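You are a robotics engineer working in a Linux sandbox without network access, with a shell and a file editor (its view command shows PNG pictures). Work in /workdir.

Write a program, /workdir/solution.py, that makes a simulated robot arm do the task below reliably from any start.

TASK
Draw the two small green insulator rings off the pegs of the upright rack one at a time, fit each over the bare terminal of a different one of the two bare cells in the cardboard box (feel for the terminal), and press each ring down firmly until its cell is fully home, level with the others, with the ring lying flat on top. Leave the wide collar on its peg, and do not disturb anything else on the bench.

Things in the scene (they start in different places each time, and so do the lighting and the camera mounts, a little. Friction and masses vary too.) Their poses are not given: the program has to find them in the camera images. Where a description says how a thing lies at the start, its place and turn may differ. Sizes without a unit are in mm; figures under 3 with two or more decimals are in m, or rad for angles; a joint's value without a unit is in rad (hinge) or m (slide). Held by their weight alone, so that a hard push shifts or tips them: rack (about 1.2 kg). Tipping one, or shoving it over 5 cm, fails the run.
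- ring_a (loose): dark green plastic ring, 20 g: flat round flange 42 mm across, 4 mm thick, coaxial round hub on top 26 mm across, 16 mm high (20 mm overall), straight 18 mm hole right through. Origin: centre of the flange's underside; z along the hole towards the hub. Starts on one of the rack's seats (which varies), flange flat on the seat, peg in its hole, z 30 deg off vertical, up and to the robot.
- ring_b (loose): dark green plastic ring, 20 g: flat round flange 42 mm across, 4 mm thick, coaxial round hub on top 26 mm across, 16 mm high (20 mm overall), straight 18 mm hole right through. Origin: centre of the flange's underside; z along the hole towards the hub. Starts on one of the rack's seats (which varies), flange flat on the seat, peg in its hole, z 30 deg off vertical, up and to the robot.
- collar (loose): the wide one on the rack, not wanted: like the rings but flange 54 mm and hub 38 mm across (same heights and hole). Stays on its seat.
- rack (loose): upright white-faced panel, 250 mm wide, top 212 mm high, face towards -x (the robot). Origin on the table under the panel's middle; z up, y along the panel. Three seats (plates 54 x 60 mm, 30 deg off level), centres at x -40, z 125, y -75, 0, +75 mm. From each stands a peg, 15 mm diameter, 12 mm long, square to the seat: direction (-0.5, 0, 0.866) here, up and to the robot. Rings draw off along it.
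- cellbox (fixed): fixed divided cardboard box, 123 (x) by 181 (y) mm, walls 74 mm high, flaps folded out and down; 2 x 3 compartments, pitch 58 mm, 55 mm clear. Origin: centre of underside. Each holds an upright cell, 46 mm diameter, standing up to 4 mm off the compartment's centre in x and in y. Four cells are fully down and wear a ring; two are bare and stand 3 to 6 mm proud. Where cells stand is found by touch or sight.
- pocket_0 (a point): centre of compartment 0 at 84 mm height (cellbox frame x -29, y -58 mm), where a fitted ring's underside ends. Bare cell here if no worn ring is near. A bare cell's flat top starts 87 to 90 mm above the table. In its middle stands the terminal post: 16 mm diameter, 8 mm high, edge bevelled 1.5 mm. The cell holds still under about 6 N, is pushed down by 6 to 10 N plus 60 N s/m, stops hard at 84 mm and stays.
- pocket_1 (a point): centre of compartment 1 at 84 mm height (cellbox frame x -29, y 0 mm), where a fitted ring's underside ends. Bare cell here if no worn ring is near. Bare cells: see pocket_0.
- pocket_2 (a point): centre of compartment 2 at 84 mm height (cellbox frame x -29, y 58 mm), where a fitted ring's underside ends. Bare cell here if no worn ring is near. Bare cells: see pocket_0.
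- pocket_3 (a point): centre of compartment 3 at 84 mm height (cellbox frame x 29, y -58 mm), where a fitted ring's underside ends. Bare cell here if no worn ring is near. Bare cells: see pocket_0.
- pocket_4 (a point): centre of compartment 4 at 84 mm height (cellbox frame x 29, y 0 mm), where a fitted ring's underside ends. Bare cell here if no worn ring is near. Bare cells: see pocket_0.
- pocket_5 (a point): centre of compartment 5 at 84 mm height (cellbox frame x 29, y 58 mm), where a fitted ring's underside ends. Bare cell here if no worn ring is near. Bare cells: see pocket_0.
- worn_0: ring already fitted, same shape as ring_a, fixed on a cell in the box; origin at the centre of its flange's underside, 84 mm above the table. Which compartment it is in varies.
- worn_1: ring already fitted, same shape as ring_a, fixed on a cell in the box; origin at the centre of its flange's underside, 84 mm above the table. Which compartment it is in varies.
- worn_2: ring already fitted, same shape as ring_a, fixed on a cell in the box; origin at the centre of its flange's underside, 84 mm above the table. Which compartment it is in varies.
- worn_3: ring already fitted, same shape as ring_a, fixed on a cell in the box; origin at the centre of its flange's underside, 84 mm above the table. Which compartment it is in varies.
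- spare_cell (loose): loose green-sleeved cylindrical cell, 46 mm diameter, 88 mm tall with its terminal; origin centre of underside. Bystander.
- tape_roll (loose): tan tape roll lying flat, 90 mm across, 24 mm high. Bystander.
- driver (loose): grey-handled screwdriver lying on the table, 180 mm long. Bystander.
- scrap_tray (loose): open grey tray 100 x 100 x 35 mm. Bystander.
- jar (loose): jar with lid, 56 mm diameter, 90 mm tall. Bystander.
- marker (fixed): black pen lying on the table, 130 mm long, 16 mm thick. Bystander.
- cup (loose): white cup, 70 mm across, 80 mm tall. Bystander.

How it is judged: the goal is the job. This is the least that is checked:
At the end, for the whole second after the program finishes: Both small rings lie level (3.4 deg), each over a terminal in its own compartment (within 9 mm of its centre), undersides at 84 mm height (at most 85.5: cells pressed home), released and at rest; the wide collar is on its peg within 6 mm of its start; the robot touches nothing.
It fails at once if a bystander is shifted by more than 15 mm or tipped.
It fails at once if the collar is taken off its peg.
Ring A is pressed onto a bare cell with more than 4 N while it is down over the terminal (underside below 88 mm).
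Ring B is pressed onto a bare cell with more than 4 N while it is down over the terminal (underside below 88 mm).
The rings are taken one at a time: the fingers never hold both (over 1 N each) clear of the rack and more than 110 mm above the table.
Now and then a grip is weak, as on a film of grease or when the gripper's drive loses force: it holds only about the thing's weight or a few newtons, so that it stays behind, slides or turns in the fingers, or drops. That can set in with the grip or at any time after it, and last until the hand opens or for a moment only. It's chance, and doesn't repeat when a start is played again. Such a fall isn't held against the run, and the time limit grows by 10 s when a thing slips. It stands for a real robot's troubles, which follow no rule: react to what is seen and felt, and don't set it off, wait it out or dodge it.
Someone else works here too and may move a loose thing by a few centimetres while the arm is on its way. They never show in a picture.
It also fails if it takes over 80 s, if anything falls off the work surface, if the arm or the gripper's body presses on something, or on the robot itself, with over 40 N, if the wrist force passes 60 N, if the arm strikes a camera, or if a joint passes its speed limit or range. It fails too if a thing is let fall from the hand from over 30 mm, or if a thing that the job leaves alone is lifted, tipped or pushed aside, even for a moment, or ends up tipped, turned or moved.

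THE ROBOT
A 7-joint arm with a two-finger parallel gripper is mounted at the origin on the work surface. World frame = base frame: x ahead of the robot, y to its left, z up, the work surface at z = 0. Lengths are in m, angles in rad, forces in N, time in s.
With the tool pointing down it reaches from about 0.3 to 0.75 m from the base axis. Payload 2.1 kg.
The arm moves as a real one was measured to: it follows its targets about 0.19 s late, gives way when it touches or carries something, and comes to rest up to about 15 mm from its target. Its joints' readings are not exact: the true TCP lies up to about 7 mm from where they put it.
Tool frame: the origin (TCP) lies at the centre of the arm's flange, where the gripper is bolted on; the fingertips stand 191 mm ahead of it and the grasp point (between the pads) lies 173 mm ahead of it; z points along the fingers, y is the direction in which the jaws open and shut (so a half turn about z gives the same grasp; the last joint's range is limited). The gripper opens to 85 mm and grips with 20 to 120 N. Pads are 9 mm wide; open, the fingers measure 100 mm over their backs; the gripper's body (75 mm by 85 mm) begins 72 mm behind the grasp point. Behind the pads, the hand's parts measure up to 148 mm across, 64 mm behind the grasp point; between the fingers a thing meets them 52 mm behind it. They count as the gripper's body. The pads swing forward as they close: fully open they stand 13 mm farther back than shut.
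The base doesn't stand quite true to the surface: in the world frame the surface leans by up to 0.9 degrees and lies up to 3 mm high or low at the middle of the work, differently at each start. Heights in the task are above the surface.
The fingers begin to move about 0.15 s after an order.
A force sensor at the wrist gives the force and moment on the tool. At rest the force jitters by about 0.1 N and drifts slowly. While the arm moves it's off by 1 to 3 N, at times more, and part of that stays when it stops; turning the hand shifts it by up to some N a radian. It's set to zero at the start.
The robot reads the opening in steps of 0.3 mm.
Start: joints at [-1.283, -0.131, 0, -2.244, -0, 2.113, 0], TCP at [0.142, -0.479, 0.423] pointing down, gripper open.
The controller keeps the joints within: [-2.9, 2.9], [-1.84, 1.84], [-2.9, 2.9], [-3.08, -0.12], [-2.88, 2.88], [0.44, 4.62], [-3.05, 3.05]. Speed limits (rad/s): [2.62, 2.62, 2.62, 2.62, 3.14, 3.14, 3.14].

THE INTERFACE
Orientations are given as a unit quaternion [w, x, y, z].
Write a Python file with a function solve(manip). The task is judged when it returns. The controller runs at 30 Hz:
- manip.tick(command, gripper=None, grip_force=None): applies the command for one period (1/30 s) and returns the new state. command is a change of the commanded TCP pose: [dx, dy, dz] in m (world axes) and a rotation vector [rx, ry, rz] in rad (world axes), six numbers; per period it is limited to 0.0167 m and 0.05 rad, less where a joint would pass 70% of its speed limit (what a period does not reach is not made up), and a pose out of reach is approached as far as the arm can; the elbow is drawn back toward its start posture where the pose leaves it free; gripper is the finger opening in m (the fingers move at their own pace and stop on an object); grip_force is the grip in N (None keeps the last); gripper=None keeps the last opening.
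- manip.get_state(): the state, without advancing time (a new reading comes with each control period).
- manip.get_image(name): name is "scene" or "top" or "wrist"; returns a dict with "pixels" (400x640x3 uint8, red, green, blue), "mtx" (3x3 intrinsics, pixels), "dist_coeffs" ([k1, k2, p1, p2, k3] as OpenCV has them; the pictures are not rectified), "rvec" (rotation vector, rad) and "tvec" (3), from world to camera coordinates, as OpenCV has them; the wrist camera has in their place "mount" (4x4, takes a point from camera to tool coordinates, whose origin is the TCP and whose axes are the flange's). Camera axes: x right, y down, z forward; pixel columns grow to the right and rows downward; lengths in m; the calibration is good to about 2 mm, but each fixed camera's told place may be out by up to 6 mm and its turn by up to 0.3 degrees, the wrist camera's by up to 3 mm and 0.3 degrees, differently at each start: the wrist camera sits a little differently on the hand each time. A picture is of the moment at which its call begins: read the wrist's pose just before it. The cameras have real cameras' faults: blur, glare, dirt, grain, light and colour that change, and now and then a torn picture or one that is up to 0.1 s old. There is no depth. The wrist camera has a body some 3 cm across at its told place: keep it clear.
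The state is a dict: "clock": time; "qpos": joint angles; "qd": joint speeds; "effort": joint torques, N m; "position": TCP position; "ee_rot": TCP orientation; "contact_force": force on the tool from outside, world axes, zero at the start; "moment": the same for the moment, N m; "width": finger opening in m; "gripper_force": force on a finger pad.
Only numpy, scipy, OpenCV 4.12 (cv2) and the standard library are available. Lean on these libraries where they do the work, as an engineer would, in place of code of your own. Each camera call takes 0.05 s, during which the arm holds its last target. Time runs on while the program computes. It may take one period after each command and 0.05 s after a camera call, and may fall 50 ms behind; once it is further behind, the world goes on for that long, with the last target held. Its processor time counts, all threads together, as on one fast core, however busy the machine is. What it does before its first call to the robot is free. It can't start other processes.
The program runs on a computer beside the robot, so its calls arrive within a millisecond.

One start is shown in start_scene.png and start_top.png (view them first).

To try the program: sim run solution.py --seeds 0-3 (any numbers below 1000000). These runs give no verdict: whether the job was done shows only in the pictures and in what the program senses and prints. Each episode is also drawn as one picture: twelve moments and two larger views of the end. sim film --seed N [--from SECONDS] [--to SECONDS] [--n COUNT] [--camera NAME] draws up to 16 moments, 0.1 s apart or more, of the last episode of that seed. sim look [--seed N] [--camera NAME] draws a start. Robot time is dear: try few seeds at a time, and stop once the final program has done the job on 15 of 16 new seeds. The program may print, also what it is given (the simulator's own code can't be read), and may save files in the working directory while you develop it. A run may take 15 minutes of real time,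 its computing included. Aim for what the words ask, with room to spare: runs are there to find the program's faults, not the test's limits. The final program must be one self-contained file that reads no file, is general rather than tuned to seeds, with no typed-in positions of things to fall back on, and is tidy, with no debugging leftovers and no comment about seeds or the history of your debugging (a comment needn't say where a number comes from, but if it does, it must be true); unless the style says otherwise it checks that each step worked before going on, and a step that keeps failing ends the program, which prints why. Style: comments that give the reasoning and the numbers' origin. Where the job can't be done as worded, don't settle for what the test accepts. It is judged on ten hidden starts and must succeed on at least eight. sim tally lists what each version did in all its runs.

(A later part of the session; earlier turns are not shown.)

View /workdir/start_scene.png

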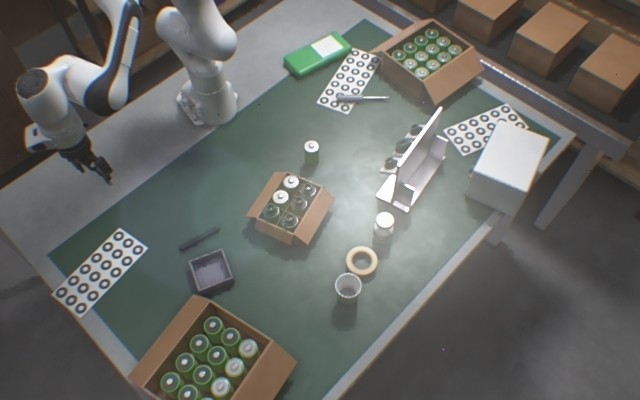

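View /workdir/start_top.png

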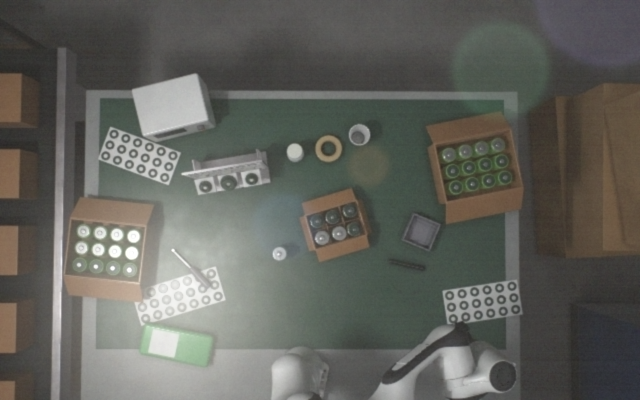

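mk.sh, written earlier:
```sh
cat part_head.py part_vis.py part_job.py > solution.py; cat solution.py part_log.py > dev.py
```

```bash
cd /workdir && cat mk.sh && cat part_head.py && cat part_vis.py
```

```bash
cd /workdir && cat part_job.py
```

```bash
cd /workdir && cat part_log.py; ls; ls data | tail -20; sim tally | tail -30
```

```text
cat part_head.py part_vis.py part_job.py > solution.py; cat solution.py part_log.py > dev.py
from collections import deque
from functools import cache, cached_property
from itertools import product

import cv2
import numpy as np
from scipy.ndimage import map_coordinates
from scipy.optimize import least_squares
from scipy.spatial.transform import Rotation as Rot

MM = 1e-3
DT = 1 / 30
X, Y, Z = np.eye(3)

# Geometry from the task description.
TIP = 191 * MM * Z
FLANGE_R, FLANGE_H, HUB_R, HOLE_R, RING_H = np.array([21, 4, 13, 9, 20]) * MM
COLLAR_R, CELL_R, POST_H = np.array([27, 23, 8]) * MM
SEAT_TILT, SEAT_Z = np.radians(30), 125 * MM
SEATS = np.outer([-75, 0, 75], Y) * MM
POCKETS = np.array([[x, y, 0] for x in (-29, 29) for y in (-58, 0, 58)]) * MM

# The rings are faceted: their outlines measure this much under the nominal radii in pictures.
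FACETS = 0.55 * MM
# A loose ring rests in one of three ways; on its side it lies on the rims of flange and hub.
UPRIGHT, ON_SIDE, INVERTED = 0.0, np.pi / 2 + np.arctan2(FLANGE_R - HUB_R, RING_H - FLANGE_H), np.pi
REST_HEIGHT = {UPRIGHT: 2 * MM, ON_SIDE: 19.7 * MM, INVERTED: 18 * MM}  # of the flange's middle
GREEN = (-1, 1, 0)
GRIP = 40
LEVEL_POSES = [(UPRIGHT, 0), (INVERTED, 0)]
STRADDLE = 36 * MM
AROUND_FLANGE = 56 * MM


class Failed(Exception):
    """A step that did not work and may be tried again."""


class Dropped(Failed):
    """The fingers closed on nothing while they should have held a ring."""


def pointing(yaw, tilt=0.0):
    """Tool pointing down, then tilted forwards; the camera is on the side away from `yaw`."""
    return Rot.from_euler("ZYX", [yaw, -tilt, np.pi])


def across(v, axis):
    return v - (v @ axis) * axis


def limited(v, size):
    return v * min(1.0, size / (np.linalg.norm(v) + 1e-12))


# ---------------------------------------------------------------------------------- arm

# Link offset, link length and twist (in quarter turns) of the seven joints.
LINKS = [(0, .333, 0), (0, 0, -1), (0, .316, 1), (.0825, 0, 1), (-.0825, .384, -1), (0, 0, 1), (.088, .107, 1)]
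# The arm acts as joint springs plus a spring at the flange, against dry friction in each
# joint. These figures agree with logged torques and motion.
JOINT_SPRING = np.diag([40, 30, 50, 25, 35, 25, 10.0])
FLANGE_SPRING = np.diag([400, 400, 400, 15, 15, 15.0])
FRICTION = np.array([0.25, 1.1, 0.45, 0.8, 0.85, 0.75, 0.38])
SPEED_LIMITS = np.array([2.62, 2.62, 2.62, 2.62, 3.14, 3.14, 3.14])
ELBOW_PULL = 0.7 * np.array([0, 1, 1, 1, 1, 1, 0])


def jacobians(q, *points):
    T, axes, origins = np.eye(4), [], []
    for (a, d, sa), angle in zip(LINKS, q):
        c, s, ca = np.cos(angle), np.sin(angle), 1 - abs(sa)
        T = T @ [[c, -s, 0, a], [s * ca, c * ca, -sa, -sa * d], [s * sa, c * sa, ca, ca * d], [0, 0, 0, 1]]
        axes.append(T[:3, 2])
        origins.append(T[:3, 3])
    return [np.hstack([np.cross(axes, p - np.array(origins)), axes]).T for p in points]


def joint_seconds(J, motion):
    """Time that a small motion takes with no joint above half its speed limit."""
    return np.max(abs(np.linalg.pinv(J) @ motion) / (0.5 * SPEED_LIMITS))


class Arm:
    """Steers the point between the fingertips.

    Left alone, joint friction stops it several millimetres off, far more than the 1 mm of
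    play between ring and terminal. So each command is offset by the spring stretch that
    overcomes each joint's friction in the direction it should turn, plus an integral trim.
    """

    def __init__(self, manip):
        self.manip = manip
        self._read(manip.get_state())
        self.posture = self.state["qpos"].copy()
        self.sent_p, self.sent_R = self.state["position"].copy(), self.R
        self.goal_p, self.goal_R = self.p, self.R
        self.trail = deque([(self.p, self.R)] * 7, 7)
        self.trim = np.zeros(6)
        self.forces = deque([np.zeros(3)], 6)
        self.zero = np.zeros(3)
        self.opening, self.holding, self.weakened = None, False, False

    def _read(self, state):
        self.state = state
        self.R = Rot.from_quat(state["ee_rot"], scalar_first=True)
        self.p = state["position"] + self.R.apply(TIP)

    @property
    def force(self):
        return np.mean(list(self.forces)[-2:], 0) - self.zero

    def tare(self):
        self.zero = np.mean(self.forces, 0)

    def step(self, p, R, push=None):
        """One period towards pose (p, R). With `push`, lean with that force instead of
        holding a position in its direction."""
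        speed = np.r_[p - self.goal_p, (R * self.goal_R.inv()).as_rotvec()] / DT
        # The arm is compared with where it was sent 0.2 s ago, which is its natural lag.
        due_p, due_R = self.trail[1]
        due_v = (self.trail[2][0] - self.trail[0][0]) / (2 * DT)
        q = self.state["qpos"]
        J, J_flange = jacobians(q, self.p, self.state["position"])
        error = np.r_[due_p - self.p, (due_R * self.R.inv()).as_rotvec()]
        error_v = due_v - J[:3] @ self.state["qd"]
        torque = np.zeros(7)
        if push is not None:
            axis = push / np.linalg.norm(push)
            p = p + axis * ((self.p - p) @ axis)
            error[:3], error_v = across(error[:3], axis), across(error_v, axis)
            speed[:3] = across(speed[:3], axis)
            self.trim[:3] = across(self.trim[:3], axis)
            torque = J[:3].T @ push
        self.goal_p, self.goal_R = p, R
        self.trail.append((p, R))

        error[:3] += 0.08 * error_v
        J_inv = np.linalg.pinv(J)
        turn = J_inv @ (speed + error * np.repeat([5.0, 0.7], 3))
        turn += (np.eye(7) - J_inv @ J) @ (ELBOW_PULL * (self.posture - q))
        torque += FRICTION * np.tanh(turn / 0.004)
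        offset = J @ np.linalg.solve(JOINT_SPRING + J_flange.T @ FLANGE_SPRING @ J_flange, torque)
        slow = 1 / (1 + (np.linalg.norm(p - due_p) / 0.01) ** 2)
        error = np.r_[limited(error[:3], 0.004), limited(error[3:], 0.02)]
        self.trim += slow * error * np.repeat([3.0, 0.3], 3) * DT
        self.trim[:3] = limited(self.trim[:3], 0.03)
        offset += self.trim
        offset[:3] += slow * (0.2 * error[:3] + 0.055 * error_v)

        send_R = Rot.from_rotvec(offset[3:]) * R
        move = limited(p + offset[:3] - send_R.apply(TIP) - self.sent_p, 0.0165)
        spin = limited((send_R * self.sent_R.inv()).as_rotvec(), 0.049)
        # What the controller cuts off is lost for good, so stay under its limits and catch up later.
        command = np.r_[move, spin]
        command /= max(1.0, joint_seconds(J_flange, command) / DT)
        self.sent_p, self.sent_R = self.sent_p + command[:3], Rot.from_rotvec(command[3:]) * self.sent_R
        self._read(self.manip.tick(command, self.opening, GRIP))
        self.forces.append(self.state["contact_force"])
        self.weakened = self.holding and (self.weakened or self.state["gripper_force"] < GRIP / 2)
        if self.holding and self.state["width"] < HUB_R:
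            self.holding = False
            raise Dropped("the ring slipped out of the fingers")

    def wait(self, seconds):
        for _ in range(round(seconds / DT)):
            self.step(self.goal_p, self.goal_R)

    def path(self, p, R, u, arch):
        """Poses at fractions u of the way to (p, R), bowed out by the vector `arch`."""
        spin = (R * self.goal_R.inv()).as_rotvec()
        points = self.goal_p + np.outer(u * u * (3 - 2 * u), p - self.goal_p) + np.outer(4 * u * (1 - u), arch)
        return points, Rot.from_rotvec(np.outer(u * u * (3 - 2 * u), spin)) * self.goal_R

    def move(self, p, R=None, arch=np.zeros(3), pace=1.0):
        R = self.goal_R if R is None else R
        length = np.linalg.norm(p - self.goal_p) + np.linalg.norm(arch)
        spin = (R * self.goal_R.inv()).as_rotvec()
        seconds = max(0.2, 2.4 * np.sqrt(length), 4.6 * length, 1.5 * np.linalg.norm(spin)) / pace
        # At its fastest the path runs at 1.8 times its mean speed.
        J, = jacobians(self.state["qpos"], self.p)
        seconds = max(seconds, 1.8 * joint_seconds(J, np.r_[p - self.goal_p, spin]))
        t = np.linspace(0, 1, round(seconds / DT) + 1)[1:]
        for pose in zip(*self.path(p, R, t + 0.4 * (t * t * (3 - 2 * t) - t), arch)):
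            self.step(*pose)
            # Moving alone makes the sensor read up to about 4 N.
            if np.linalg.norm(self.force) > 12:
                self.goal_p, self.goal_R = self.p - limited(p - self.p, 0.015), self.R
                self.wait(0.5)
                raise Failed("the hand met something on its way")

    def halt(self):
        """Make the present pose the goal."""
        self.goal_p, self.goal_R = self.p, self.R
        self.trail = deque([(self.p, self.R)] * 7, 7)

    def settle(self, within=1 * MM, seconds=1.0):
        self.wait(0.2)
        last = self.p
        for _ in range(round(seconds / DT)):
            self.wait(DT)
            if np.linalg.norm(self.p - self.goal_p) < within and np.linalg.norm(self.p - last) < within / 6:
                break
            last = self.p

    def stop_along(self, axis):
        """Drop whatever part of the motion along `axis` is still outstanding."""
        def here(p):
            return p + axis * ((self.p - p) @ axis)
        self.goal_p = here(self.goal_p)
        self.trail = deque([(here(p), R) for p, R in self.trail], 7)

    def feel(self, p, axis, beyond, speed=0.018, force=2.5):
        """Advance along `axis` through point p until something is felt. True if it was."""
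        while (self.goal_p - p) @ axis < beyond + 0.2 * speed:
            self.step(self.goal_p + axis * speed * DT + limited(across(p - self.goal_p, axis), 0.5 * MM), self.goal_R)
            if self.force @ axis < -force:
                self.stop_along(axis)
                return True
        return False

    def lean(self, axis, force, seconds):
        """Push along `axis` with a force that builds up gently, giving way to side forces.
        Returns how far the tip advanced in the last 0.3 s."""
        push, depths = max(1.0, -self.force @ axis), []
        for _ in range(round(seconds / DT)):
            push = np.clip(push + np.clip(5 * (force + self.force @ axis), -40, 20) * DT, 0.1, force + 6)
            side = across(self.force, axis)
            self.step(self.goal_p + limited(0.002 * (side - limited(side, 0.7)), 0.005) * DT, self.goal_R, push * axis)
            depths.append(self.p @ axis)
        self.stop_along(axis)
        return depths[-1] - depths[-9:][0]

    def open(self, width):
        self.opening, self.holding = width, False
        self.wait(0.2 + abs(width - self.state["width"]) / 0.12)

    def close(self, width):
        """Close on something `width` across that is resting on its support. A grip that
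        is felt to be weak is opened and made again. True if the thing is held."""
        before = self.opening
        for _ in range(4):
            self.opening = 0.0
            self.wait(0.4 + (before - width) / 0.12)
            if abs(self.state["width"] - width) > 5 * MM:
                break
            if self.state["gripper_force"] > GRIP / 2:
                self.holding = True
                return True
            print(f"{self.state['clock']:.1f} s: weak grip, gripping again")
            self.open(before)
        self.open(before)
        return False


# ------------------------------------------------------------------------------- vision

class View:
    """A picture with the camera's pose; `shift` corrects the wrist camera's told place."""

    def __init__(self, shot, state=None, shift=None):
        self.K, self.dist = shot["mtx"], shot["dist_coeffs"]
        self.img = cv2.GaussianBlur(shot["pixels"].astype(np.float32), (0, 0), 0.8)
        if state is None:
            self.R = cv2.Rodrigues(shot["rvec"])[0].T
            self.eye = -self.R @ shot["tvec"]
        else:
            self.tool = Rot.from_quat(state["ee_rot"], scalar_first=True).as_matrix()
            self.tip = state["position"] + self.tool @ TIP
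            self.R = self.tool @ shot["mount"][:3, :3]
            self.eye = state["position"] + self.tool @ (shot["mount"][:3, 3] + shift)

    def project(self, P):
        # Written out because cv2.projectPoints also builds a Jacobian, which is slow on dense grids.
        Q = (P - self.eye) @ self.R
        x, y = np.moveaxis(Q[..., :2] / np.maximum(Q[..., 2:], 0.02), -1, 0)
        k1, k2, p1, p2, k3 = self.dist
        r2 = np.minimum(x * x + y * y, 1.5)
        radial = 1 + r2 * (k1 + r2 * (k2 + r2 * k3))
        u = x * radial + 2 * p1 * x * y + p2 * (r2 + 2 * x * x)
        v = y * radial + 2 * p2 * x * y + p1 * (r2 + 2 * y * y)
        return np.stack([u, v], -1) * np.diag(self.K)[:2] + self.K[:2, 2]

    def sample(self, uv):
        return cv2.remap(self.img, uv.astype(np.float32), None, cv2.INTER_LINEAR, borderMode=cv2.BORDER_REPLICATE)

    def colour(self, P):
        return np.median(self.sample(self.project(P)[None])[0], 0)

    def tone(self, places, P, weights):
        """Weighted log colour at the points P around each of `places`; NaN outside the picture."""
        u, v = np.moveaxis(self.project(places[:, None] + P), -1, 0)
        tones = cv2.GaussianBlur(np.log(self.img + 8) @ np.asarray(weights, np.float32), (0, 0), 1.2)
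        return map_coordinates(tones, [v, u], order=1, cval=np.nan)

    def edges(self, P, T, reach, weights):
        """For outline points P with tangents T (anticlockwise), the strongest step within
        `reach` pixels at which the weighted colour is higher inside. Gives the steps'
        places, the outline's normals and which points found one."""
        uv = self.project(P)
        t = self.project(P + 1e-4 * T) - uv
        t /= np.linalg.norm(t, axis=1, keepdims=True) + 1e-12
        n = np.c_[-t[:, 1], t[:, 0]]
        s = np.arange(-reach - 1, reach + 1.01, 0.5)
        profile = np.mean([self.sample((uv + k * t)[:, None] + s[:, None] * n[:, None]) for k in (-1.5, 0, 1.5)], 0)
        drop, s = profile[:, :-2] - profile[:, 2:], s[1:-1]
        drop = np.linalg.norm(drop, axis=-1) / np.sqrt(3) if weights is None else drop @ np.asarray(weights, float)
        i = np.argmax((drop * np.exp(-0.5 * (s / reach) ** 2))[:, 1:-1], 1) + 1
        a, b, c = (drop[np.arange(len(P)), i + k] for k in (-1, 0, 1))
        at = s[i] + 0.5 * np.clip(0.5 * (a - c) / np.minimum(a - 2 * b + c, -1e-6), -1, 1)
        inside = np.all((uv > 3) & (uv < np.array(self.img.shape[1::-1]) - 4), 1)
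        found = inside & (b >= a) & (b >= c) & (b > max(0.7, 0.15 * np.percentile(b, 75)))
        return uv + at[:, None] * n, n, found

    def fit(self, outline, x, spread, weights, reaches):
        """Adjust parameters x, expected within `spread`, until outline(x) lies on edges.
        Gives them with the share of outline points that are within 0.8 px of an edge."""
        x0 = x = np.asarray(x, float)
        for reach in reaches:
            uv, n, found = self.edges(*outline(x), reach, weights)
            scale = reach / 5

            def misfit(x):
                d = ((self.project(outline(x)[0]) - uv) * n).sum(1)[found] / scale
                return np.r_[np.sign(d) * np.sqrt(np.log1p(d * d)), (x - x0) / spread]
            x = least_squares(misfit, x, x_scale=spread, max_nfev=12).x
        d = ((self.project(outline(x)[0]) - uv) * n).sum(1)
        return x, np.mean(found & (abs(d) < 0.8))

    def match(self, centre, span, half, step, yaws, weights, paint):
        """Best (score, place, yaw) of a painted template in the picture as projected onto the
        level plane through `centre`. Correlating log colours makes it blind to exposure."""
        n, m = int(half / step), int((span + half) / step)
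        g = np.arange(-m, m + 1) * step
        plane = grid(g, g, [0.0]).reshape(len(g), len(g), 3)
        seen = np.log(self.sample(self.project(plane + centre)) + 8) @ np.asarray(weights, np.float32)
        seen -= seen.mean()
        results = []
        for yaw in yaws:
            R = Rot.from_euler("z", yaw).as_matrix()
            T = paint(plane[m - n:m + n + 1, m - n:m + n + 1] @ R, (self.eye - centre) @ R)
            mask = np.isfinite(T)
            T = np.where(mask, T - T[mask].mean(), 0).astype(np.float32)
            s1, s2 = (cv2.matchTemplate(f, mask.astype(np.float32), cv2.TM_CCORR) for f in (seen, seen * seen))
            # The added floor keeps flat, noisy patches from scoring well.
            contrast = np.sqrt(np.maximum(s2 - s1 * s1 / mask.sum(), 0) + mask.sum() * 0.03 ** 2)
            score = cv2.matchTemplate(seen, T / np.linalg.norm(T), cv2.TM_CCORR) / contrast
            i, j = np.unravel_index(score.argmax(), score.shape)
            results.append((float(score[i, j]), centre + plane[i + n, j + n], yaw))
        return max(results, key=lambda r: r[0])

    @cached_property
    def directions(self):
        """Per pixel, the edge direction as a doubled-angle vector, near unit length wherever
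        the edge stands out of the grain, however faint it is and whichever side is brighter."""
        gx, gy = (cv2.Sobel(self.img, -1, *d) for d in ((1, 0), (0, 1)))
        xx, xy, yy = (cv2.GaussianBlur((a * b).sum(-1), (0, 0), 0.8) for a, b in ((gx, gx), (gx, gy), (gy, gy)))
        return np.dstack([xx - yy, 2 * xy]) / (xx + yy + 3 * np.median(xx + yy) + 1)[..., None]

    def busyness(self, places):
        """Share of edge pixels around each place: near zero on the bare mat."""
        share = cv2.GaussianBlur((np.linalg.norm(self.directions, axis=-1) > 0.55).astype(np.float32), (0, 0), 10)
        return map_coordinates(share, self.project(places).T[::-1], order=1, cval=np.nan)

    def scan(self, places, P, T):
        """How well edges run along the outline (P, T) when it is put at each of `places`."""
        P = (places[:, None] + P).astype(np.float32)
        uv = self.project(P)
        t = self.project(P + (MM * T).astype(np.float32)) - uv
        seen = cv2.remap(self.directions, uv.astype(np.float32), None, cv2.INTER_LINEAR)
        tx, ty = t[..., 0], t[..., 1]
        wanted = np.stack([ty * ty - tx * tx, -2 * tx * ty], -1) / (tx * tx + ty * ty + 1e-9)[..., None]
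        # Without their mean, so that straight edges do not pass for a narrow ellipse.
        wanted -= wanted.mean(1, keepdims=True)
        return np.sum(seen * wanted, (1, 2)) / (np.sum(wanted * wanted, (1, 2)) + 1e-9)


def circle(r, z=0.0, angles=np.linspace(0, 2 * np.pi, 48, endpoint=False)):
    c, s = np.cos(angles), np.sin(angles)
    return np.c_[r * c, r * s, z + 0 * c], np.c_[-s, c, 0 * c]


def seat_frame(yaw):
    return Rot.from_euler("ZY", [yaw, -SEAT_TILT])


def paint_box(P, eye):
    """How much cardboard shows: the flaps (sized from pictures) around six round holes."""
    x, y = abs(P[..., 0]), abs(P[..., 1])
    T = np.where((x < .125) & (y < .125), 0.0, np.nan)
    T[(x < .105) & (y < .09) | (x < .06) & (y < .11)] = 1
    T[(x < .058) & (y < .087)] = 0.5
    T[np.hypot(x - .029, np.minimum(y, abs(y - .058))) < .024] = 0
    return T


def paint_rack(P, eye, empty=()):
    """Brightness: three white seats with a dark ring on each, as seen from `eye`."""
    R = seat_frame(0).as_matrix()
    P, eye = P @ R, eye @ R
    x, y, _ = np.moveaxis(eye + (P - eye) * eye[2] / (eye[2] - P[..., 2:]), -1, 0)
    T = np.where((abs(x) < .034) & (abs(y) < .113), 0.6, np.nan)
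    for k, (_, seat_y, _) in enumerate(SEATS):
        T[(abs(x) < .027) & (abs(y - seat_y) < .030)] = 1
        T[np.hypot(x, y - seat_y) < .022] = np.nan if k in empty else 0
    return T


def paint_rack_from_above(P, eye):
    """From far above, the pale panel and foot behind the seats and the mat in front help too."""
    T = paint_rack(P, eye)
    x, y = P[..., 0], abs(P[..., 1])
    T[(x < -.04) & (x > -.06) & (y < .1)] = 0
    T[(x > .035) & (x < .07) & (y < .09)] = 1
    return T


def paint_cell(P, eye):
    r = np.linalg.norm(P, axis=-1)
    return np.where(r < CELL_R, 1.0, np.where(r < CELL_R + 4 * MM, 0.0, np.nan))


def flange_outline(r, eye, arc=np.pi):
    """Silhouette, dark inside, of a flange seen from `eye` (in its own frame): the lower
    edge where its wall faces the camera and the upper edge elsewhere."""
    P, T = circle(r - FACETS, 0, np.arctan2(eye[1], eye[0]) + np.linspace(-arc, arc, 40, endpoint=False) + arc / 40)
    P[:, 2] = np.where(P[:, :2] @ eye[:2] > r * r, 0, FLANGE_H)
    return P, -T


def rack_outline(eye, radii, slide):
    """Edges of the seats, and of the flanges of the given radii on them. A seat edge whose
    side face shows is left out, since either border of that face may be the stronger."""
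    corners = np.array([[27, -30, 0], [27, 30, 0], [-27, 30, 0], [-27, -30, 0]]) * MM
    parts = []
    for seat, r in zip(SEATS, radii):
        for a, b in zip(seat + corners, seat + np.roll(corners, -1, 0)):
            along = (b - a) / np.linalg.norm(b - a)
            if np.cross(along, Z) @ (eye - a) < 10 * MM:
                parts.append((np.linspace(a, b, 18)[1:-1], np.tile(along, (16, 1))))
        if r:
            P, T = flange_outline(r, eye - seat, 2.0)
            parts.append((P + seat - slide * X, T))
    return [np.vstack(part) for part in zip(*parts)]


def fit_rack(view, p, yaw, radii):
    """Place of the middle seat, yaw, seat frame and quality of fit."""
    def frame(x):
        return (Rot.from_rotvec([x[4], x[5], 0]) * seat_frame(x[3])).as_matrix()

    def outline(x):
        F = frame(x)
        return (P + x[6] * slid) @ F.T + x[:3], T @ F.T
    eye = seat_frame(yaw).inv().apply(view.eye - p)
    P, T = rack_outline(eye, radii, 0)
    slid = rack_outline(eye, radii, 1)[0] - P
    x, quality = view.fit(outline, np.r_[p, yaw, 0, 0, .001], [.01, .01, .01, .05, .008, .008, .0005], (.6, 0, .4), (12, 6, 2.5))
    return x[:3], x[3], frame(x), quality


def fit_cell(view, p, radius, spread, reaches=(7, 4, 2.5), angles=np.linspace(0, 2 * np.pi, 48, endpoint=False)):
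    """Centre, radius and quality of fit of a cell's top. `spread` is the doubt in x, y, z
    and radius. Bare metal is bright in blue; sleeves and cardboard are not."""
    P, T = circle(1.0, 0, angles)
    x, quality = view.fit(lambda x: (x[3] * P + x[:3], T), np.r_[p, radius], np.maximum(spread, 1e-5), (0, 0, 1), reaches)
    return x[:3], x[3], quality


def fit_held_ring(view, level, place, start, spread, hole=False):
    """Fit the ring between the fingers. place(x) gives its underside's centre, from the
    fingertips in the tool frame, and its turn about the jaw axis. The outer silhouette
    fixes its place; its turn shows in the gap seen through the `hole`."""
    frame = view.tool @ level.as_matrix()
    eye = (view.eye - view.tip) @ frame * [1, -1, -1]
    near = np.arctan2(eye[1], eye[0]) + np.linspace(-1, 1, 14)
    parts = [flange_outline(FLANGE_R, eye, 1.3), circle(HUB_R - FACETS, RING_H, near + np.pi)]
    if hole:
        sees_through = np.hypot(*eye[:2]) / eye[2] < 0.6
        parts += circle(HOLE_R, RING_H, near), circle(HOLE_R, 0 if sees_through else RING_H, near + np.pi)
    P, T = (np.vstack(part) for part in zip(*parts))

    def outline(x):
        centre, turn = place(x[:-1])
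        F = frame @ Rot.from_euler("YX", [turn, np.pi]).as_matrix()
        return (P * [x[-1], x[-1], 1]) @ F.T + view.tip + frame @ centre, T @ F.T
    # The last parameter lets a bright background eat into the outline by a percent or two.
    x, quality = view.fit(outline, np.r_[start, 1], np.r_[spread, 0.015], None, (6, 3.5, 2.5))
    return x[:-1], quality


def lying(tip_over, heading):
    """Frame of a ring whose hub is tipped from the vertical towards `heading`."""
    return Rot.from_euler("ZY", [heading, tip_over])


def loose_outline(tip_over):
    """The edges of a ring that show from above, about the middle of its flange."""
    flange, hub, angles = FLANGE_R - FACETS, HUB_R - FACETS, np.linspace(0, 2 * np.pi, 16, endpoint=False)
    if tip_over == UPRIGHT:
        parts = circle(flange, 3 * MM, angles), circle(hub, RING_H, angles), circle(HOLE_R, RING_H, angles)
    elif tip_over == INVERTED:
        parts = circle(flange, 1 * MM, angles), circle(flange, 1 * MM, angles + np.pi / 16), circle(HOLE_R, 0, angles)
    else:
        upper = np.linspace(np.pi / 2, 3 * np.pi / 2, 10)
        sides = np.array([[0, y, z] for y in (-hub, hub) for z in (.013, .017)])
        parts = (circle(flange, 0, angles), circle(HOLE_R - FACETS, 0, angles[::2]), circle(flange, FLANGE_H, upper[::2]),
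                 circle(hub, RING_H, upper), (sides, np.tile(Z, (4, 1))))
    P, T = (np.vstack(part) for part in zip(*parts))
    return P - FLANGE_H / 2 * Z, T


def grid(xs, ys, zs):
    return np.stack(np.meshgrid(xs, ys, zs, indexing="ij"), -1).reshape(-1, 3)


def best_pose(view, surface, poses):
    """Best (score, flange centre, tip-over, heading) of a ring resting on one of the `surface` points."""
    found = [(0, None, None, None)]
    for tip_over, heading in poses if len(surface) else []:
        R = lying(tip_over, heading)
        P, T = loose_outline(tip_over)
        places = surface + REST_HEIGHT[tip_over] * Z
        scores = view.scan(places, R.apply(P), R.apply(T))
        # From straight above, an upright ring fits the upside-down outline about as well as its own.
        found.append((scores.max() - 0.06 * (tip_over == INVERTED), places[scores.argmax()], tip_over, heading))
    return max(found, key=lambda f: f[0])


def refine_pose(view, p, tip_over, heading, reach, rises=(0,)):
    """best_pose on a millimetre grid around a pose that is roughly right."""
    surface = p - REST_HEIGHT[tip_over] * Z + grid(range(-reach, reach + 1), range(-reach, reach + 1), rises) * MM
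    on_side = [(ON_SIDE, heading + h) for h in np.radians(range(-15, 16, 5))]
    return best_pose(view, surface, on_side if tip_over == ON_SIDE else LEVEL_POSES)
```

```text
# ---------------------------------------------------------------------------------- job

@cache
def hand(opening):
    """Points on the hand's outline, from the fingertips: half sizes at each level, and the camera."""
    gap = opening / 2 / MM
    levels = [(6, gap + 8, 0), (10, gap + 17, -35), (20, gap + 32, -55), (20, 74, -82),
              (38, 43, -90), (38, 43, -125), (45, 45, -160), (50, 50, -200), (50, 50, -250)]
    parts = [grid([-x, 0, x], np.linspace(-y, y, 5), [z]) for x, y, z in levels]
    return np.vstack(parts + [grid([-95], [0, 30], [-155, -190])]) * MM


def block(origin, yaw, low, high):
    return origin, Rot.from_euler("z", yaw).as_matrix(), np.multiply(low, MM), np.multiply(high, MM)


def distance(P, blocks):
    local = [((P - origin) @ R, low, high) for origin, R, low, high in blocks]
    return np.min([np.linalg.norm(Q - np.clip(Q, low, high), axis=-1) for Q, low, high in local], 0)


def clearance(points, R, blocks, opening=STRADDLE):
    """Least distance of the hand from the blocks, for each fingertip position."""
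    return distance(np.reshape(points, (-1, 1, 3)) + hand(opening) @ np.swapaxes(R.as_matrix(), -1, -2), blocks).min(-1)


def room_to_reach(p, R, blocks, opening):
    """Least clearance while the hand comes in to p along its own axis."""
    return clearance(p - np.outer(np.linspace(0, .16, 9), R.apply(Z)), R, blocks, opening).min()


def backed_off(p, R, by, height=0.15):
    """The point back along the hand's axis, at least `by` from p and at least `height` up."""
    axis = R.apply(Z)
    return p - axis * max(by, (height - p[2]) / -axis[2])


class Job:
    def __init__(self, manip):
        self.manip = manip
        self.arm = Arm(manip)
        self.shift = 2 * MM * Z
        self.radii = None
        self.lost_at = None
        self.tilt = 0.0
        self.spare = []

    def run(self):
        self.retry(self.survey_bench)
        self.retry(self.survey_box)
        self.retry(self.survey_rack)
        while self.bare:
            self.retry(self.fit_one, 6)

    def retry(self, step, tries=3):
        for _ in range(tries):
            try:
                return step()
            except Failed as error:
                print(f"{self.arm.state['clock']:.1f} s: {error}")
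        raise RuntimeError(f"{step.__name__} failed {tries} times")

    def look(self):
        state = self.manip.get_state()
        return View(self.manip.get_image("wrist"), state, self.shift)

    def rack_blocks(self):
        """The panel, and the seats with what is on them."""
        return [block(self.rack_p, self.rack_yaw, (32, -125, -200), (50, 125, 87)),
                block(self.rack_p, self.rack_yaw, (-27, -105, -25), (40, 105, 25))]

    def box_blocks(self):
        """The cells with their rings, and the flaps."""
        return [block(self.box_p, self.box_yaw, (-62, -91, -200), (62, 91, 34)),
                block(self.box_p, self.box_yaw, (-108, -91, -200), (108, 91, -10)),
                block(self.box_p, self.box_yaw, (-62, -112, -200), (62, 112, -10))]

    def travel(self, p, R, settle=0.6):
        """Go to a pose along the lowest arch that stays clear of the rack. A ring is also
        carried well in front of it, so that one that falls does not strike the seats."""
        u = np.linspace(0, 1, 25)
        length = np.linalg.norm(p - self.arm.goal_p)
        back = -min(0.2 * length, 0.06) * self.arm.holding * pointing(self.rack_yaw).apply(X)
        for rise in np.arange(0, 0.2, 0.02):
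            arch = (rise + 0.06 * length) * Z + back
            room = clearance(*self.arm.path(p, R, u, arch), self.rack_blocks())
            if room.min() >= min(0.03, room[0] - 2 * MM, room[-1] - 2 * MM):
                break
        self.arm.move(p, R, arch)
        self.arm.settle(2 * MM, settle)

    def survey_bench(self):
        top = View(self.manip.get_image("top"))
        yaws = np.radians(np.arange(-45, 46, 3))
        box, self.box_p, self.box_yaw = top.match(.55 * X + .07 * Z, .4, .16, .004, yaws, (1, -1, 0), paint_box)
        rack, self.rack_p, self.rack_yaw = top.match(.55 * X + SEAT_Z * Z, .4, .12, .004, yaws, (1, 0, 0), paint_rack_from_above)
        print("DBG bench", box, rack)
        if min(box, rack) < 0.45:
            raise Failed("the top camera does not show both box and rack")

    def survey_box(self):
        self.arm.opening = 0.0
        above = self.box_p + .13 * Z + pointing(self.box_yaw - .6).apply(.045 * X)
        views, discs, scores = [], [], 0
        for turn in (-1.2, 0):
            self.travel(above, pointing(self.box_yaw + turn))
            view = self.look()
            _, p, yaw = view.match(self.box_p, .025, .16, .002, self.box_yaw + np.radians([-4, -2, 0, 2, 4]), (1, -1, 0), paint_box)
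            pockets = Rot.from_euler("z", yaw).apply(POCKETS) + p + .02 * Z
            found = [view.match(c, .012, .028, .001, [0], (0, 0, 1), paint_cell) for c in pockets]
            scores += np.array([score + np.log(view.colour(circle(.015)[0] + c)[2] + 8) for score, c, _ in found])
            views.append(view)
            discs.append([c for _, c, _ in found])
        order = np.argsort(-scores)
        fits = [fit_cell(view, discs[1][k], CELL_R, (.01, .01, .01, 0)) for k in order[:2]]
        print("DBG box", scores, fits)
        if scores[order[1]] - scores[order[2]] < 0.5 or min(quality for *_, quality in fits) < 0.45:
            raise Failed("could not make out two bare cells")
        self.box_p, self.box_yaw = p, yaw
        greens = np.nanmedian(view.tone(np.array(discs[1])[order], circle(.016)[0], GREEN), 1)
        self.green = 0.7 * greens[:2].mean() + 0.3 * greens[2:].mean()
        self.tops = [self.touch_terminal(cell) for cell, *_ in fits]
        self.box_p[2] = np.mean(self.tops) - .0185
        self.calibrate(views, [[d[k] for k in order[:2]] for d in discs])
        nearby = grid(range(-9, 10), range(-9, 10), [0]) * MM + (self.box_p[2] + .014) * Z
        self.fitted = [best_pose(view, pockets[k] * [1, 1, 0] + nearby, LEVEL_POSES[:1])[1] for k in order[2:]]

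    def touch_terminal(self, cell):
        """Height of a bare cell's top, felt with the shut fingers well below the 6 N that move
        it. Sight is not enough: in bright light the top blooms and looks up to 10 mm nearer."""
        arm, terminal = self.arm, cell + POST_H * Z
        self.travel(terminal + .011 * Z, self.upright_at(cell), 0.2)
        arm.tare()
        touched = arm.feel(terminal, -Z, 16 * MM, 0.016, 2.0)
        top = arm.p[2] - POST_H
        print("DBG tops", (cell[2] - top) * 1e3)
        arm.move(arm.goal_p + .024 * Z, pace=1.3)
        if not touched or top > cell[2] + 7 * MM:
            raise Failed("did not feel the terminal where it was seen")
        return top

    def calibrate(self, views, discs):
        """Between the two views the hand only turned about its axis, so whatever the cells
        seem to have moved is due to the camera not sitting where it is said to."""
        fits = [[fit_cell(view, view.eye + (c - view.eye) * (top - view.eye[2]) / (c - view.eye)[2], CELL_R, (.01, .01, 0, .002))
                 for c, top in zip(seen, self.tops)] for view, seen in zip(views, discs)]
        centres, radii, quality = (np.array([[fit[k] for fit in row] for row in fits]) for k in range(3))
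        moved = np.average(centres[1] - centres[0], 0, quality.prod(0) ** 2 + 1e-6)
        shift = np.r_[np.linalg.solve((views[0].tool - views[1].tool)[:2, :2], moved[:2]), 0]
        print("DBG cal", shift * 1e3, radii.ravel() * 1e3, quality.ravel())
        if quality.min(0).max() < 0.45 or np.linalg.norm(shift) > 7 * MM:
            raise Failed("the two views of the box disagree")
        self.shift = self.shift + shift
        self.bare = list(centres[1] + views[1].tool @ shift)
        # Bloom is a number of pixels, which is fewer millimetres from close by.
        self.rim = CELL_R + 0.7 * (radii[1].mean() - CELL_R)

    def upright_at(self, p):
        turns = [pointing(self.box_yaw + turn, self.tilt) for turn in np.radians([0, -30, 30, -60, 60, -90])]
        return max(turns, key=lambda R: min(0.02, clearance([p, p + .04 * Z], R, self.rack_blocks()).min()))

    def survey_rack(self):
        self.arm.opening = STRADDLE
        R = pointing(self.rack_yaw, SEAT_TILT)
        self.travel(self.rack_p + R.apply([.02, 0, -.09]), R)
        view = self.look()
        empty = [] if self.radii is None else np.flatnonzero(self.radii == 0)
        score, p, yaw = view.match(self.rack_p, .09, .13, .003, self.rack_yaw + np.radians(np.arange(-24, 25, 3)), (1, 0, 0),
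                                   lambda P, eye: paint_rack(P, eye, empty))
        radii = self.radii
        if radii is None:
            options = [np.where(np.arange(3) == k, COLLAR_R, FLANGE_R) for k in range(3)]
            qualities = [fit_rack(view, p, yaw, radii)[3] for radii in options]
            radii = options[np.argmax(qualities)]
            print("DBG collar", np.array(qualities))
            if np.diff(np.sort(qualities))[-1] < 0.08:
                raise Failed("could not tell the collar from the rings")
        p, yaw, F, quality = fit_rack(view, p, yaw, radii)
        print("DBG rack", score, quality, p - self.rack_p)
        if quality < 0.45:
            raise Failed("could not make out the rack")
        if self.radii is None:
            self.seats = list(np.flatnonzero(radii == FLANGE_R))
        self.rack_p, self.rack_yaw, self.seat_R, self.radii = p, yaw, F, radii

    def fit_one(self):
        try:
            if self.lost_at is not None:
                self.recover()
            elif not self.arm.holding:
                self.draw_off()
            self.place()
        except Dropped:
            self.lost()
            raise

    def lost(self):
        """Back away, and note where to look for the ring: first on its seat, if that is near."""
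        arm = self.arm
        arm.halt()
        if np.linalg.norm(arm.p - self.rack_p - self.seat_R @ SEATS[self.seat]) < 0.055:
            self.seats.insert(0, self.seat)
        else:
            self.lost_at = arm.p
        arm.move(backed_off(arm.p, arm.R, .02))

    def over_seat(self, k):
        """Hover over a seat and measure the rack afresh, since it may have been moved."""
        self.arm.opening = STRADDLE
        for _ in range(3):
            R = pointing(self.rack_yaw, SEAT_TILT)
            self.travel(self.rack_p + self.seat_R @ (SEATS[k] + .05 * Z), R)
            for _ in range(2):
                view = self.look()
                p, yaw, F, quality = fit_rack(view, self.rack_p, self.rack_yaw, self.radii)
                print("DBG hover", quality, (p - self.rack_p) * 1e3)
                if quality > 0.45:
                    self.rack_p, self.rack_yaw, self.seat_R = p, yaw, F
                    return view
            self.retry(self.survey_rack)
        raise Failed("the rack does not stay put")

    def grasp(self, flange, R, tilt=0.0, doubt=8 * MM):
        """Come down astride the hub until the fingertips touch the flange, then grip."""
        arm, axis = self.arm, R.apply(Z)
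        arm.move(flange - (.016 + doubt) * axis, R)
        arm.settle(1.2 * MM, 0.5)
        arm.tare()
        touched = arm.feel(flange, axis, doubt, 0.022)
        print("DBG touch", touched, arm.R.inv().apply(arm.p - flange) * 1e3)
        if touched and (arm.p - flange) @ axis > -doubt - 3 * MM:
            arm.move(arm.goal_p - 1.2 * MM * axis)
            if arm.close(2 * HUB_R):
                return self.note_grip(tilt)
        arm.move(arm.goal_p - .04 * axis)
        raise Failed("no firm grip on the ring's hub")

    def note_grip(self, tilt):
        self.tilt, self.level = tilt, Rot.from_euler("y", -tilt)
        self.sole = FLANGE_H + 3 * MM * abs(np.sin(tilt))
        self.gripped, quality = self.held_flat(self.look(), np.zeros(2))
        self.grip_doubt = (0.8 if quality > 0.55 else 2.0) * MM
        print("DBG gripped", self.gripped * 1e3, quality)

    def held_flat(self, view, guess):
        return fit_held_ring(view, self.level, lambda x: (np.r_[x, self.sole], 0), guess, [.003, .002])

    def ring_in_hand(self, view):
        """From the fingertips to the centre of the ring's underside, and whether it has slipped."""
        frame = self.arm.R * self.level
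        flat, quality = self.held_flat(view, self.gripped)
        down = Rot.from_euler("y", -SEAT_TILT / 2)

        def place(x):
            return np.r_[self.gripped, self.sole] + down.apply(x[:3]) + .008 * np.sin(x[3]) * X, x[3]

        def fit(slide, turn):
            return fit_held_ring(view, self.level, place, [0, 0, slide, turn], [.0015, .001, .006, .15], True)
        turn = fit(0, 0)[0][3]
        print("DBG flat", flat * 1e3, quality, turn)
        if quality > 0.35 and abs(flat[0] - self.gripped[0]) < self.grip_doubt * (1 if self.arm.weakened else 2) and abs(turn) < 0.17:
            return frame.apply(np.r_[flat, self.sole]), False
        x, quality = max((fit(slide, turn) for slide in (0, .005, .01) for turn in (-.25, 0, .25)), key=lambda f: f[1])
        print("DBG slipped", place(x), quality)
        return frame.apply(place(x)[0]), True

    def draw_off(self):
        arm = self.arm
        if not self.seats:
            raise RuntimeError("no ring is left on the rack")
        k = self.seat = self.seats[0]
        view = self.over_seat(k)
        F = self.seat_R
        seat = self.rack_p + F @ SEATS[k]
        ring, plate = (view.colour(circle(r, z, np.radians(a))[0] @ F.T + seat)[0] for r, z, a in
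                       ((.016, FLANGE_H, np.arange(0, 360, 15)), (.033, 0, [50, 130, 230, 310])))
        P, T = loose_outline(UPRIGHT)
        places = (grid(range(-12, 7), range(-6, 7), [2]) * MM) @ F.T + seat
        scores = view.scan(places, P @ F.T, T @ F.T)
        print("DBG seat", ring / plate, scores.max(), (places[scores.argmax()] - seat) @ F * 1e3)
        if ring > 0.8 * plate and scores.max() < 0.5:
            self.seats.pop(0)
            self.radii[k], self.lost_at = 0, seat - .08 * pointing(self.rack_yaw).apply(X)
            raise Failed("the ring is no longer on its seat")
        R = Rot.from_matrix(F) * pointing(0)
        axis = R.apply(Z)
        self.grasp(places[scores.argmax()] - FLANGE_H / 2 * axis, R)
        self.radii[self.seats.pop(0)] = 0
        gripped_at = arm.goal_p
        arm.move(gripped_at - .026 * axis, pace=0.7)
        if arm.state["gripper_force"] < GRIP / 2:
            arm.feel(gripped_at, axis, 2 * MM, 0.025)
            arm.open(STRADDLE)
            self.lost()
            raise Failed("the grip weakened, so the ring was put back on its peg")

    # ------------------------------------------------------------------ a ring that fell

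    def table_z(self, P):
        """Height of the bench under P, from the box and the rack that stand on it."""
        known = np.array([self.box_p - .07 * Z, self.rack_p - SEAT_Z * Z])
        weights = 1 / (np.sum((P[..., None, :2] - known[:, :2]) ** 2, -1) + 1e-3)
        return weights @ known[:, 2] / weights.sum(-1)

    def note_surroundings(self, view, table):
        """Note what the hand must keep clear of. The spare cell tips easily, so it is looked for."""
        self.around = self.rack_blocks() + self.box_blocks()
        tops = table + .08 * Z
        tops = tops[(view.busyness(tops) > 0.05) & (distance(tops, self.around) > 0.03)]
        scores = view.scan(tops, *circle(CELL_R, 0, np.linspace(0, 2 * np.pi, 24, endpoint=False)))
        if scores.max(initial=0) > 0.75:
            self.spare.append(block(tops[scores.argmax()], 0, (-22, -22, -100), (22, 22, 8)))
        self.around += self.spare
        self.clutter = table[view.busyness(table + .01 * Z) > 0.06]

    def spot(self, view):
        """(Flange centre, tip-over, heading) of the loose ring in a picture from above, or None."""
        table = grid(np.arange(-.24, .08, .002), np.arange(-.3, .3, .002), [0]) + view.tip * [1, 1, 0]
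        table[:, 2] = self.table_z(table)
        self.note_surroundings(view, table)
        table = self.clutter[np.linalg.norm((self.clutter - self.lost_at)[:, :2], axis=1) < .35]
        # Other round things on the bench, printed rings included, are not green all over.
        band = circle(.0155, 0, np.arange(8) * np.pi / 4)[0]
        table = table[np.mean(view.tone(table + .012 * Z, np.vstack([band, band / 3]), GREEN) > self.green, 1) > 0.9]
        # The hole is darker than the bench around the ring, even if some of that is in shadow.
        middle, outside = (view.tone(table + .018 * Z, band * k, (0, 1, 0)) for k in (0.25, 2.3))
        table = table[np.sort(middle, 1)[:, 1] < np.sort(outside, 1)[:, 1] - 0.1]
        rays = table[:, None] + (view.eye - table)[:, None] * np.linspace(.03, .5, 12)[:, None]
        table = table[distance(rays, self.around).min(1) > 2 * MM]
        found = [best_pose(view, table, LEVEL_POSES + [(ON_SIDE, h) for h in np.radians(np.arange(0, 360, 15))])]
        if found[0][0] > 0:
            found = [refine_pose(view, *found[0][1:], 3)]
        if distance(self.lost_at * [1, 1, 0], self.box_blocks()) < .04:
            box = Rot.from_euler("z", self.box_yaw).apply(grid(range(-64, 65, 2), range(-92, 93, 2), [17, 27]) * MM) + self.box_p
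            box = box[np.mean(view.tone(box + FLANGE_H * Z, band, GREEN) > self.green, 1) > 0.8]
            # A place is ruled out if the line of sight to it passes a ring that is fitted.
            sight = (box - view.eye) / np.linalg.norm(box - view.eye, axis=1, keepdims=True)
            box = box[np.linalg.norm(np.cross(np.array(self.fitted)[:, None] - view.eye, sight), axis=-1).min(0) > .016]
            found.append(best_pose(view, box, LEVEL_POSES[:1]))
        print("DBG spot", len(table), found)
        score, *pose = max(found, key=lambda f: f[0])
        # Shadows on the bare mat score up to about 0.4.
        return pose if score > 0.45 else None

    def search(self, near):
        """Look down on the place where the ring was lost, then on the bench around it."""
        def look_down(p):
            p = p * [1, 1, 0] + .05 * X
            self.travel(p * np.clip(np.linalg.norm(p), .36, .72) / np.linalg.norm(p) + .26 * Z, pointing(0), 0.3)
            return self.spot(self.look())
        for step in np.array([[0, 0, 0], [-.15, 0, 0], [0, .2, 0], [0, -.2, 0], [.15, 0, 0]]):
            found = look_down(near + step)
            if found and np.linalg.norm((found[0] - near - step)[:2]) > 0.09:
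                # Near the picture's edge, what stands next to the ring may be out of sight.
                found = look_down(found[0])
            if found:
                return found
        raise Failed("could not find the ring that fell")

    def recover(self):
        arm = self.arm
        found = None
        for _ in range(6):
            p, tip_over, heading = found or self.search(self.lost_at)
            self.lost_at = p
            in_box = p[2] - self.table_z(p) > .05
            blocks = self.around
            if in_box:
                blocks = self.rack_blocks() + [block(np.r_[c[:2], self.box_p[2]], self.box_yaw, (-12, -12, 0), (12, 12, 34))
                                               for c in self.fitted + self.bare if np.linalg.norm((c - p)[:2]) > .015]
            yaws = np.radians(sorted(range(-90, 91, 15), key=abs))
            if tip_over == UPRIGHT:
                options = [(yaw, 1, lean) for lean in (0, 15, 30, -15) for yaw in yaws]
            elif tip_over == INVERTED:
                options = [(yaw, side, lean) for lean in (40, 20, 0) for yaw in yaws for side in (1, -1)]
            else:
                yaw = (heading + np.pi / 2) % np.pi - np.pi / 2
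                options = [(yaw, -np.cos(heading - yaw), lean) for lean in (40, 25, 10, -5, -20)]
            opening = STRADDLE if tip_over == UPRIGHT else AROUND_FLANGE
            rooms = [room_to_reach(p, pointing(yaw, side * np.radians(lean)), blocks, opening) for yaw, side, lean in options]
            yaw, side, lean = options[np.argmax(np.minimum(rooms, 0.012))]
            print("DBG approach", np.degrees(yaw), side, lean, max(rooms))
            if max(rooms) < 3 * MM:
                raise Failed("the ring lies where the hand cannot reach it")
            R = pointing(yaw, side * np.radians(lean))
            arm.opening = opening
            self.travel(backed_off(p, R, .06), R, 0)
            try:
                arm.move(p - R.apply(.06 * Z))
                arm.settle(2 * MM, 0.5)
                score, *found = refine_pose(self.look(), p, tip_over, heading, 10, (-6, 0, 6) if in_box else (0,))
                print("DBG close", score, found)
                if score < 0.4:
                    raise Failed("what looked like the ring from above is not")
                if found[1] != tip_over:
                    continue
                p, found = found[0], None
                if tip_over == UPRIGHT:
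                    self.grasp(p + FLANGE_H / 2 * Z, R, side * np.radians(lean), .012 if in_box else .009)
                    self.lost_at = None
                    return
                self.roll_over(p, yaw, side)
            finally:
                arm.move(backed_off(arm.goal_p, arm.goal_R, .03))
        raise Failed("could not stand the ring upright")

    def roll_over(self, p, yaw, side):
        """Take the ring by the rim of its flange, swing the hand over to lean the other way and
        set the ring down. That turns it by up to 88 degrees, after which it topples from
        upside down onto its side, or from its side onto its flange."""
        arm, axis = self.arm, self.arm.goal_R.apply(Z)
        arm.move(p - .02 * axis)
        arm.settle(1.2 * MM, 0.4)
        arm.tare()
        if arm.feel(p, axis, 5 * MM, 0.03) and (arm.p - p) @ axis < 0 or not arm.close(2 * FLANGE_R):
            raise Failed("no firm grip on the ring's flange")
        arm.move(backed_off(arm.goal_p, arm.goal_R, .02, .045))
        spot, R = self.free_spot(p, yaw, side)
        self.lost_at = spot
        low_way = arm.path(spot + .025 * Z, R, np.linspace(0, 1, 12), .01 * Z)
        if clearance(*low_way, self.around, AROUND_FLANGE).min() > 0.012:
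            arm.move(spot + .025 * Z, R, .01 * Z, pace=1.15)
        else:
            arm.move(backed_off(arm.goal_p, arm.goal_R, .01))
            self.travel(backed_off(spot, R, .06), R, 0)
            arm.move(spot + .025 * Z)
        arm.settle(3 * MM, 0.2)
        arm.tare()
        arm.feel(spot, -Z, .012, 0.028, 2.0)
        arm.open(AROUND_FLANGE)

    def free_spot(self, p, yaw, side):
        """The nearest bare patch of bench, and a hand orientation there, with room to set
        the ring down and to take it again from the other side."""
        clutter = self.clutter[np.linalg.norm((self.clutter - p)[:, :2], axis=1) > .045]
        spots = p + np.vstack([np.zeros(3)] + [circle(r, 0, np.arange(8) * np.pi / 4)[0] for r in (.04, .08, .12, .17)])
        spots[:, 2] = self.table_z(spots) + .015
        spots = [s for s in spots if np.linalg.norm(s) > .38 and np.linalg.norm((clutter - s)[:, :2], axis=1).min(initial=1) > .03]
        for spot, turn in product(spots, sorted(np.radians(np.arange(-90, 91, 30)), key=lambda a: abs(a - yaw))):
            leans = [pointing(turn, side * lean) for lean in np.radians([-48, 40])]
            if all(room_to_reach(spot, R, self.around, AROUND_FLANGE) > 0.015 for R in leans):
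                return spot, leans[0]
        raise RuntimeError("there is no room to turn the ring over")

    def place(self):
        arm, cell = self.arm, self.bare[0]
        self.travel(cell + .042 * Z, self.upright_at(cell), 0.8)
        for _ in range(3):
            view = self.look()
            arc = np.arctan2(*(view.eye - cell)[1::-1]) + np.linspace(-.9, .9, 30)
            seen, _, quality = fit_cell(view, cell, self.rim, (.003, .003, 0, 0), (8, 4, 2.5), arc)
            print("DBG cellB", (seen - cell) * 1e3, quality)
            if quality > 0.5:
                cell = seen
                break
        held, slipped = self.ring_in_hand(view)
        target = cell - held
        arm.move(target + (.021 if slipped else .014) * Z)
        arm.settle(1 * MM, 0.4)
        arm.tare()
        self.feel_for_terminal(target, slipped)
        arm.opening, arm.holding = 2 * HUB_R + 5 * MM, False
        arm.lean(-Z, 4, 0.6)
        print("DBG loose", (arm.p - cell - self.sole * Z) * 1e3, arm.force)
        home = False
        if arm.p[2] - self.sole - cell[2] < POST_H / 2:
            for _ in range(3):
                home = arm.lean(-Z, 17, 1.3) < 0.2 * MM and arm.force[2] > 14
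                if home:
                    break
            height = arm.p[2] - self.sole
            print("DBG pressed", (height - self.tops[0]) * 1e3, arm.force, home)
            self.look()
            if height > self.tops[0] - 1.5 * MM:
                home, self.bare[0][2] = False, min(cell[2], height - POST_H)
            arm.lean(-Z, 1, 0.4)
        if not home:
            arm.move(arm.goal_p + 1 * MM * Z)
            if arm.close(2 * HUB_R):
                self.note_grip(self.tilt)
            else:
                self.lost_at = arm.p
            arm.move(arm.goal_p + .035 * Z)
            raise Failed("the ring did not go home")
        arm.opening = STRADDLE
        arm.move(arm.goal_p + .04 * Z)
        arm.settle(3 * MM, 0.2)
        self.look()
        self.fitted.append(self.bare.pop(0))
        self.tops.pop(0)

    def feel_for_terminal(self, target, slipped):
        arm = self.arm
        spots = np.vstack([np.zeros(3)] + [circle(r, 0, np.arange(n) * 2 * np.pi / n)[0] for r, n in ((.0028, 6), (.0055, 11))])
        for spot in spots:
            touched = arm.feel(target + spot, -Z, 12 * MM)
            print("DBG down", (arm.p - target) * 1e3, arm.force)
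            if not touched:
                break
            if slipped or np.linalg.norm(arm.force[:2]) > 3.5:
                return
            if arm.p[2] - target[2] > POST_H / 2:
                arm.lean(-Z, 4, 0.4)
            if arm.p[2] - target[2] < POST_H / 2:
                return
            arm.move(arm.goal_p + 4 * MM * Z)
        arm.move(arm.goal_p + .035 * Z)
        raise Failed("did not find the terminal")


def solve(manip):
    try:
        Job(manip).run()
    except RuntimeError as error:
        print("giving up:", error)
```

```text


DROP = None
TURN = None
_solve = solve
def solve(manip):
    import pickle, time, traceback
    np.set_printoptions(precision=4, suppress=True, linewidth=200)
    class M:
        log = []; ims = []; n = k = 0
        def get_state(s): return manip.get_state()
        def tick(s, c, g=None, f=None):
            if DROP is not None and _arms[0].holding:
                s.n += 1
                if s.n > (DROP + [99] * 99)[s.k] * 30: g = .03 if s.n < (DROP + [99] * 99)[s.k] * 30 + 8 else 0
            elif s.n: s.n = 0; s.k += 1
            st = manip.tick(c, g, f); s.log.append(dict(st, c=np.array(c), g=g, goal=_arms[0].goal_p.copy())); return st
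        def get_image(s, n):
            st = manip.get_state(); im = manip.get_image(n); s.ims.append((n, st, im, _jobs[0].shift.copy())); return im
    _arms = []; _jobs = []
    a0, j0 = Arm.__init__, Job.__init__
    def ai(s, m): _arms.append(s); a0(s, m)
    def ji(s, m): _jobs.append(s); j0(s, m)
    Arm.__init__, Job.__init__ = ai, ji
    m = M()
    if TURN is not None:
        p0 = Job.place
        def place(j):
            Job.place = p0; a = j.arm
            spot = (j.rack_p + j.box_p) / 2 * [1, 1, 0]; spot[0] = min(j.rack_p[0], j.box_p[0]) - TURN[2]
            j.travel(spot + .16 * Z, pointing(TURN[1], .9 * TURN[0])); a.move(spot + .045 * Z); a.wait(.2)
            a.opening = .06; a.holding = False; a.wait(.5); j.lost_at = spot; a.move(spot + .16 * Z); raise Failed('test: ring laid down')
        Job.place = place
    try: _solve(m)
    except Exception: traceback.print_exc(file=__import__('sys').stdout)
    finally:
        Arm.__init__, Job.__init__ = a0, j0
        fn = 'data/r_%d.pkl' % (time.time_ns() // 1000000 % 10**9); print(fn)
        pickle.dump(dict(log=m.log, ims=m.ims), open(fn, 'wb'))
armsim.py
coarse.py
data
dev.py
devd.py
id1.py
id2.py
id3.py
id4.py
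kin.py
mk.sh
part_head.py
part_job.py
part_log.py
part_vis.py
pics
plot.py
probe0.py
probe1.py
probe2.py
show.py
solution.py
start_scene.png
start_top.png
tune.py
v0.py
v1.py
v10.py
v11.py
v12.py
v13.py
v14.py
v15.py
v16.py
v17.py
v2.py
v3.py
v4.py
v5.py
v6.py
v7.py
v8.py
v9.py
vis.py
r_215792639.pkl
r_215794080.pkl
r_215883206.pkl
r_215998182.pkl
r_216000669.pkl
r_216004028.pkl
r_216007603.pkl
r_216066877.pkl
r_216067139.pkl
r_216140314.pkl
r_216145363.pkl
r_216145458.pkl
r_216187367.pkl
r_216449031.pkl
r_216456276.pkl
r_216516659.pkl
r_216645233.pkl
r_216645690.pkl
r_216656210.pkl
r_216671740.pkl
versions 1-3: 15 runs
version 4, dev.py: 1 runs, on seeds 4; peak wrist force 27 N, highest fall 0 mm, largest shift of a thing to be left alone 2 mm
version 5, dev.py: 2 runs, on seeds 6-7; peak wrist force 20 N, highest fall 0 mm, largest shift of a thing to be left alone 4 mm
version 6, dev.py: 4 runs, on seeds 6,8-10; peak wrist force 21 N, highest fall 0 mm, largest shift of a thing to be left alone 6 mm
version 7, devd.py: 2 runs, on seeds 11-12; peak wrist force 6 N, highest fall 145 mm, largest shift of a thing to be left alone 6 mm
version 8, devd.py: 1 runs, on seeds 13; peak wrist force 4 N, highest fall 91 mm, largest shift of a thing to be left alone 2 mm
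version 9, devd.py: 1 runs, on seeds 11; peak wrist force 19 N, highest fall 126 mm, largest shift of a thing to be left alone 2 mm
version 10, devd.py: 1 runs, on seeds 13; peak wrist force 6 N, highest fall 80 mm, largest shift of a thing to be left alone 2 mm
version 11, dev.py: 6 runs, on seeds 20-25; peak wrist force 19 N, highest fall 0 mm, largest shift of a thing to be left alone 6 mm
version 12, dev.py: 6 runs, on seeds 23-24,26-29; peak wrist force 19 N, highest fall 0 mm, largest shift of a thing to be left alone 6 mm
version 13, devd.py: 4 runs, on seeds 13,23,26-27; peak wrist force 46 N, highest fall 90 mm, largest shift of a thing to be left alone 2 mm
version 14, devd.py: 3 runs, on seeds 13,26-27; peak wrist force 21 N, highest fall 116 mm, largest shift of a thing to be left alone 5 mm
version 15, devd.py: 4 runs, on seeds 27,30-32; peak wrist force 19 N, highest fall 90 mm, largest shift of a thing to be left alone 4 mm
The program as it stands hasn't run.
```

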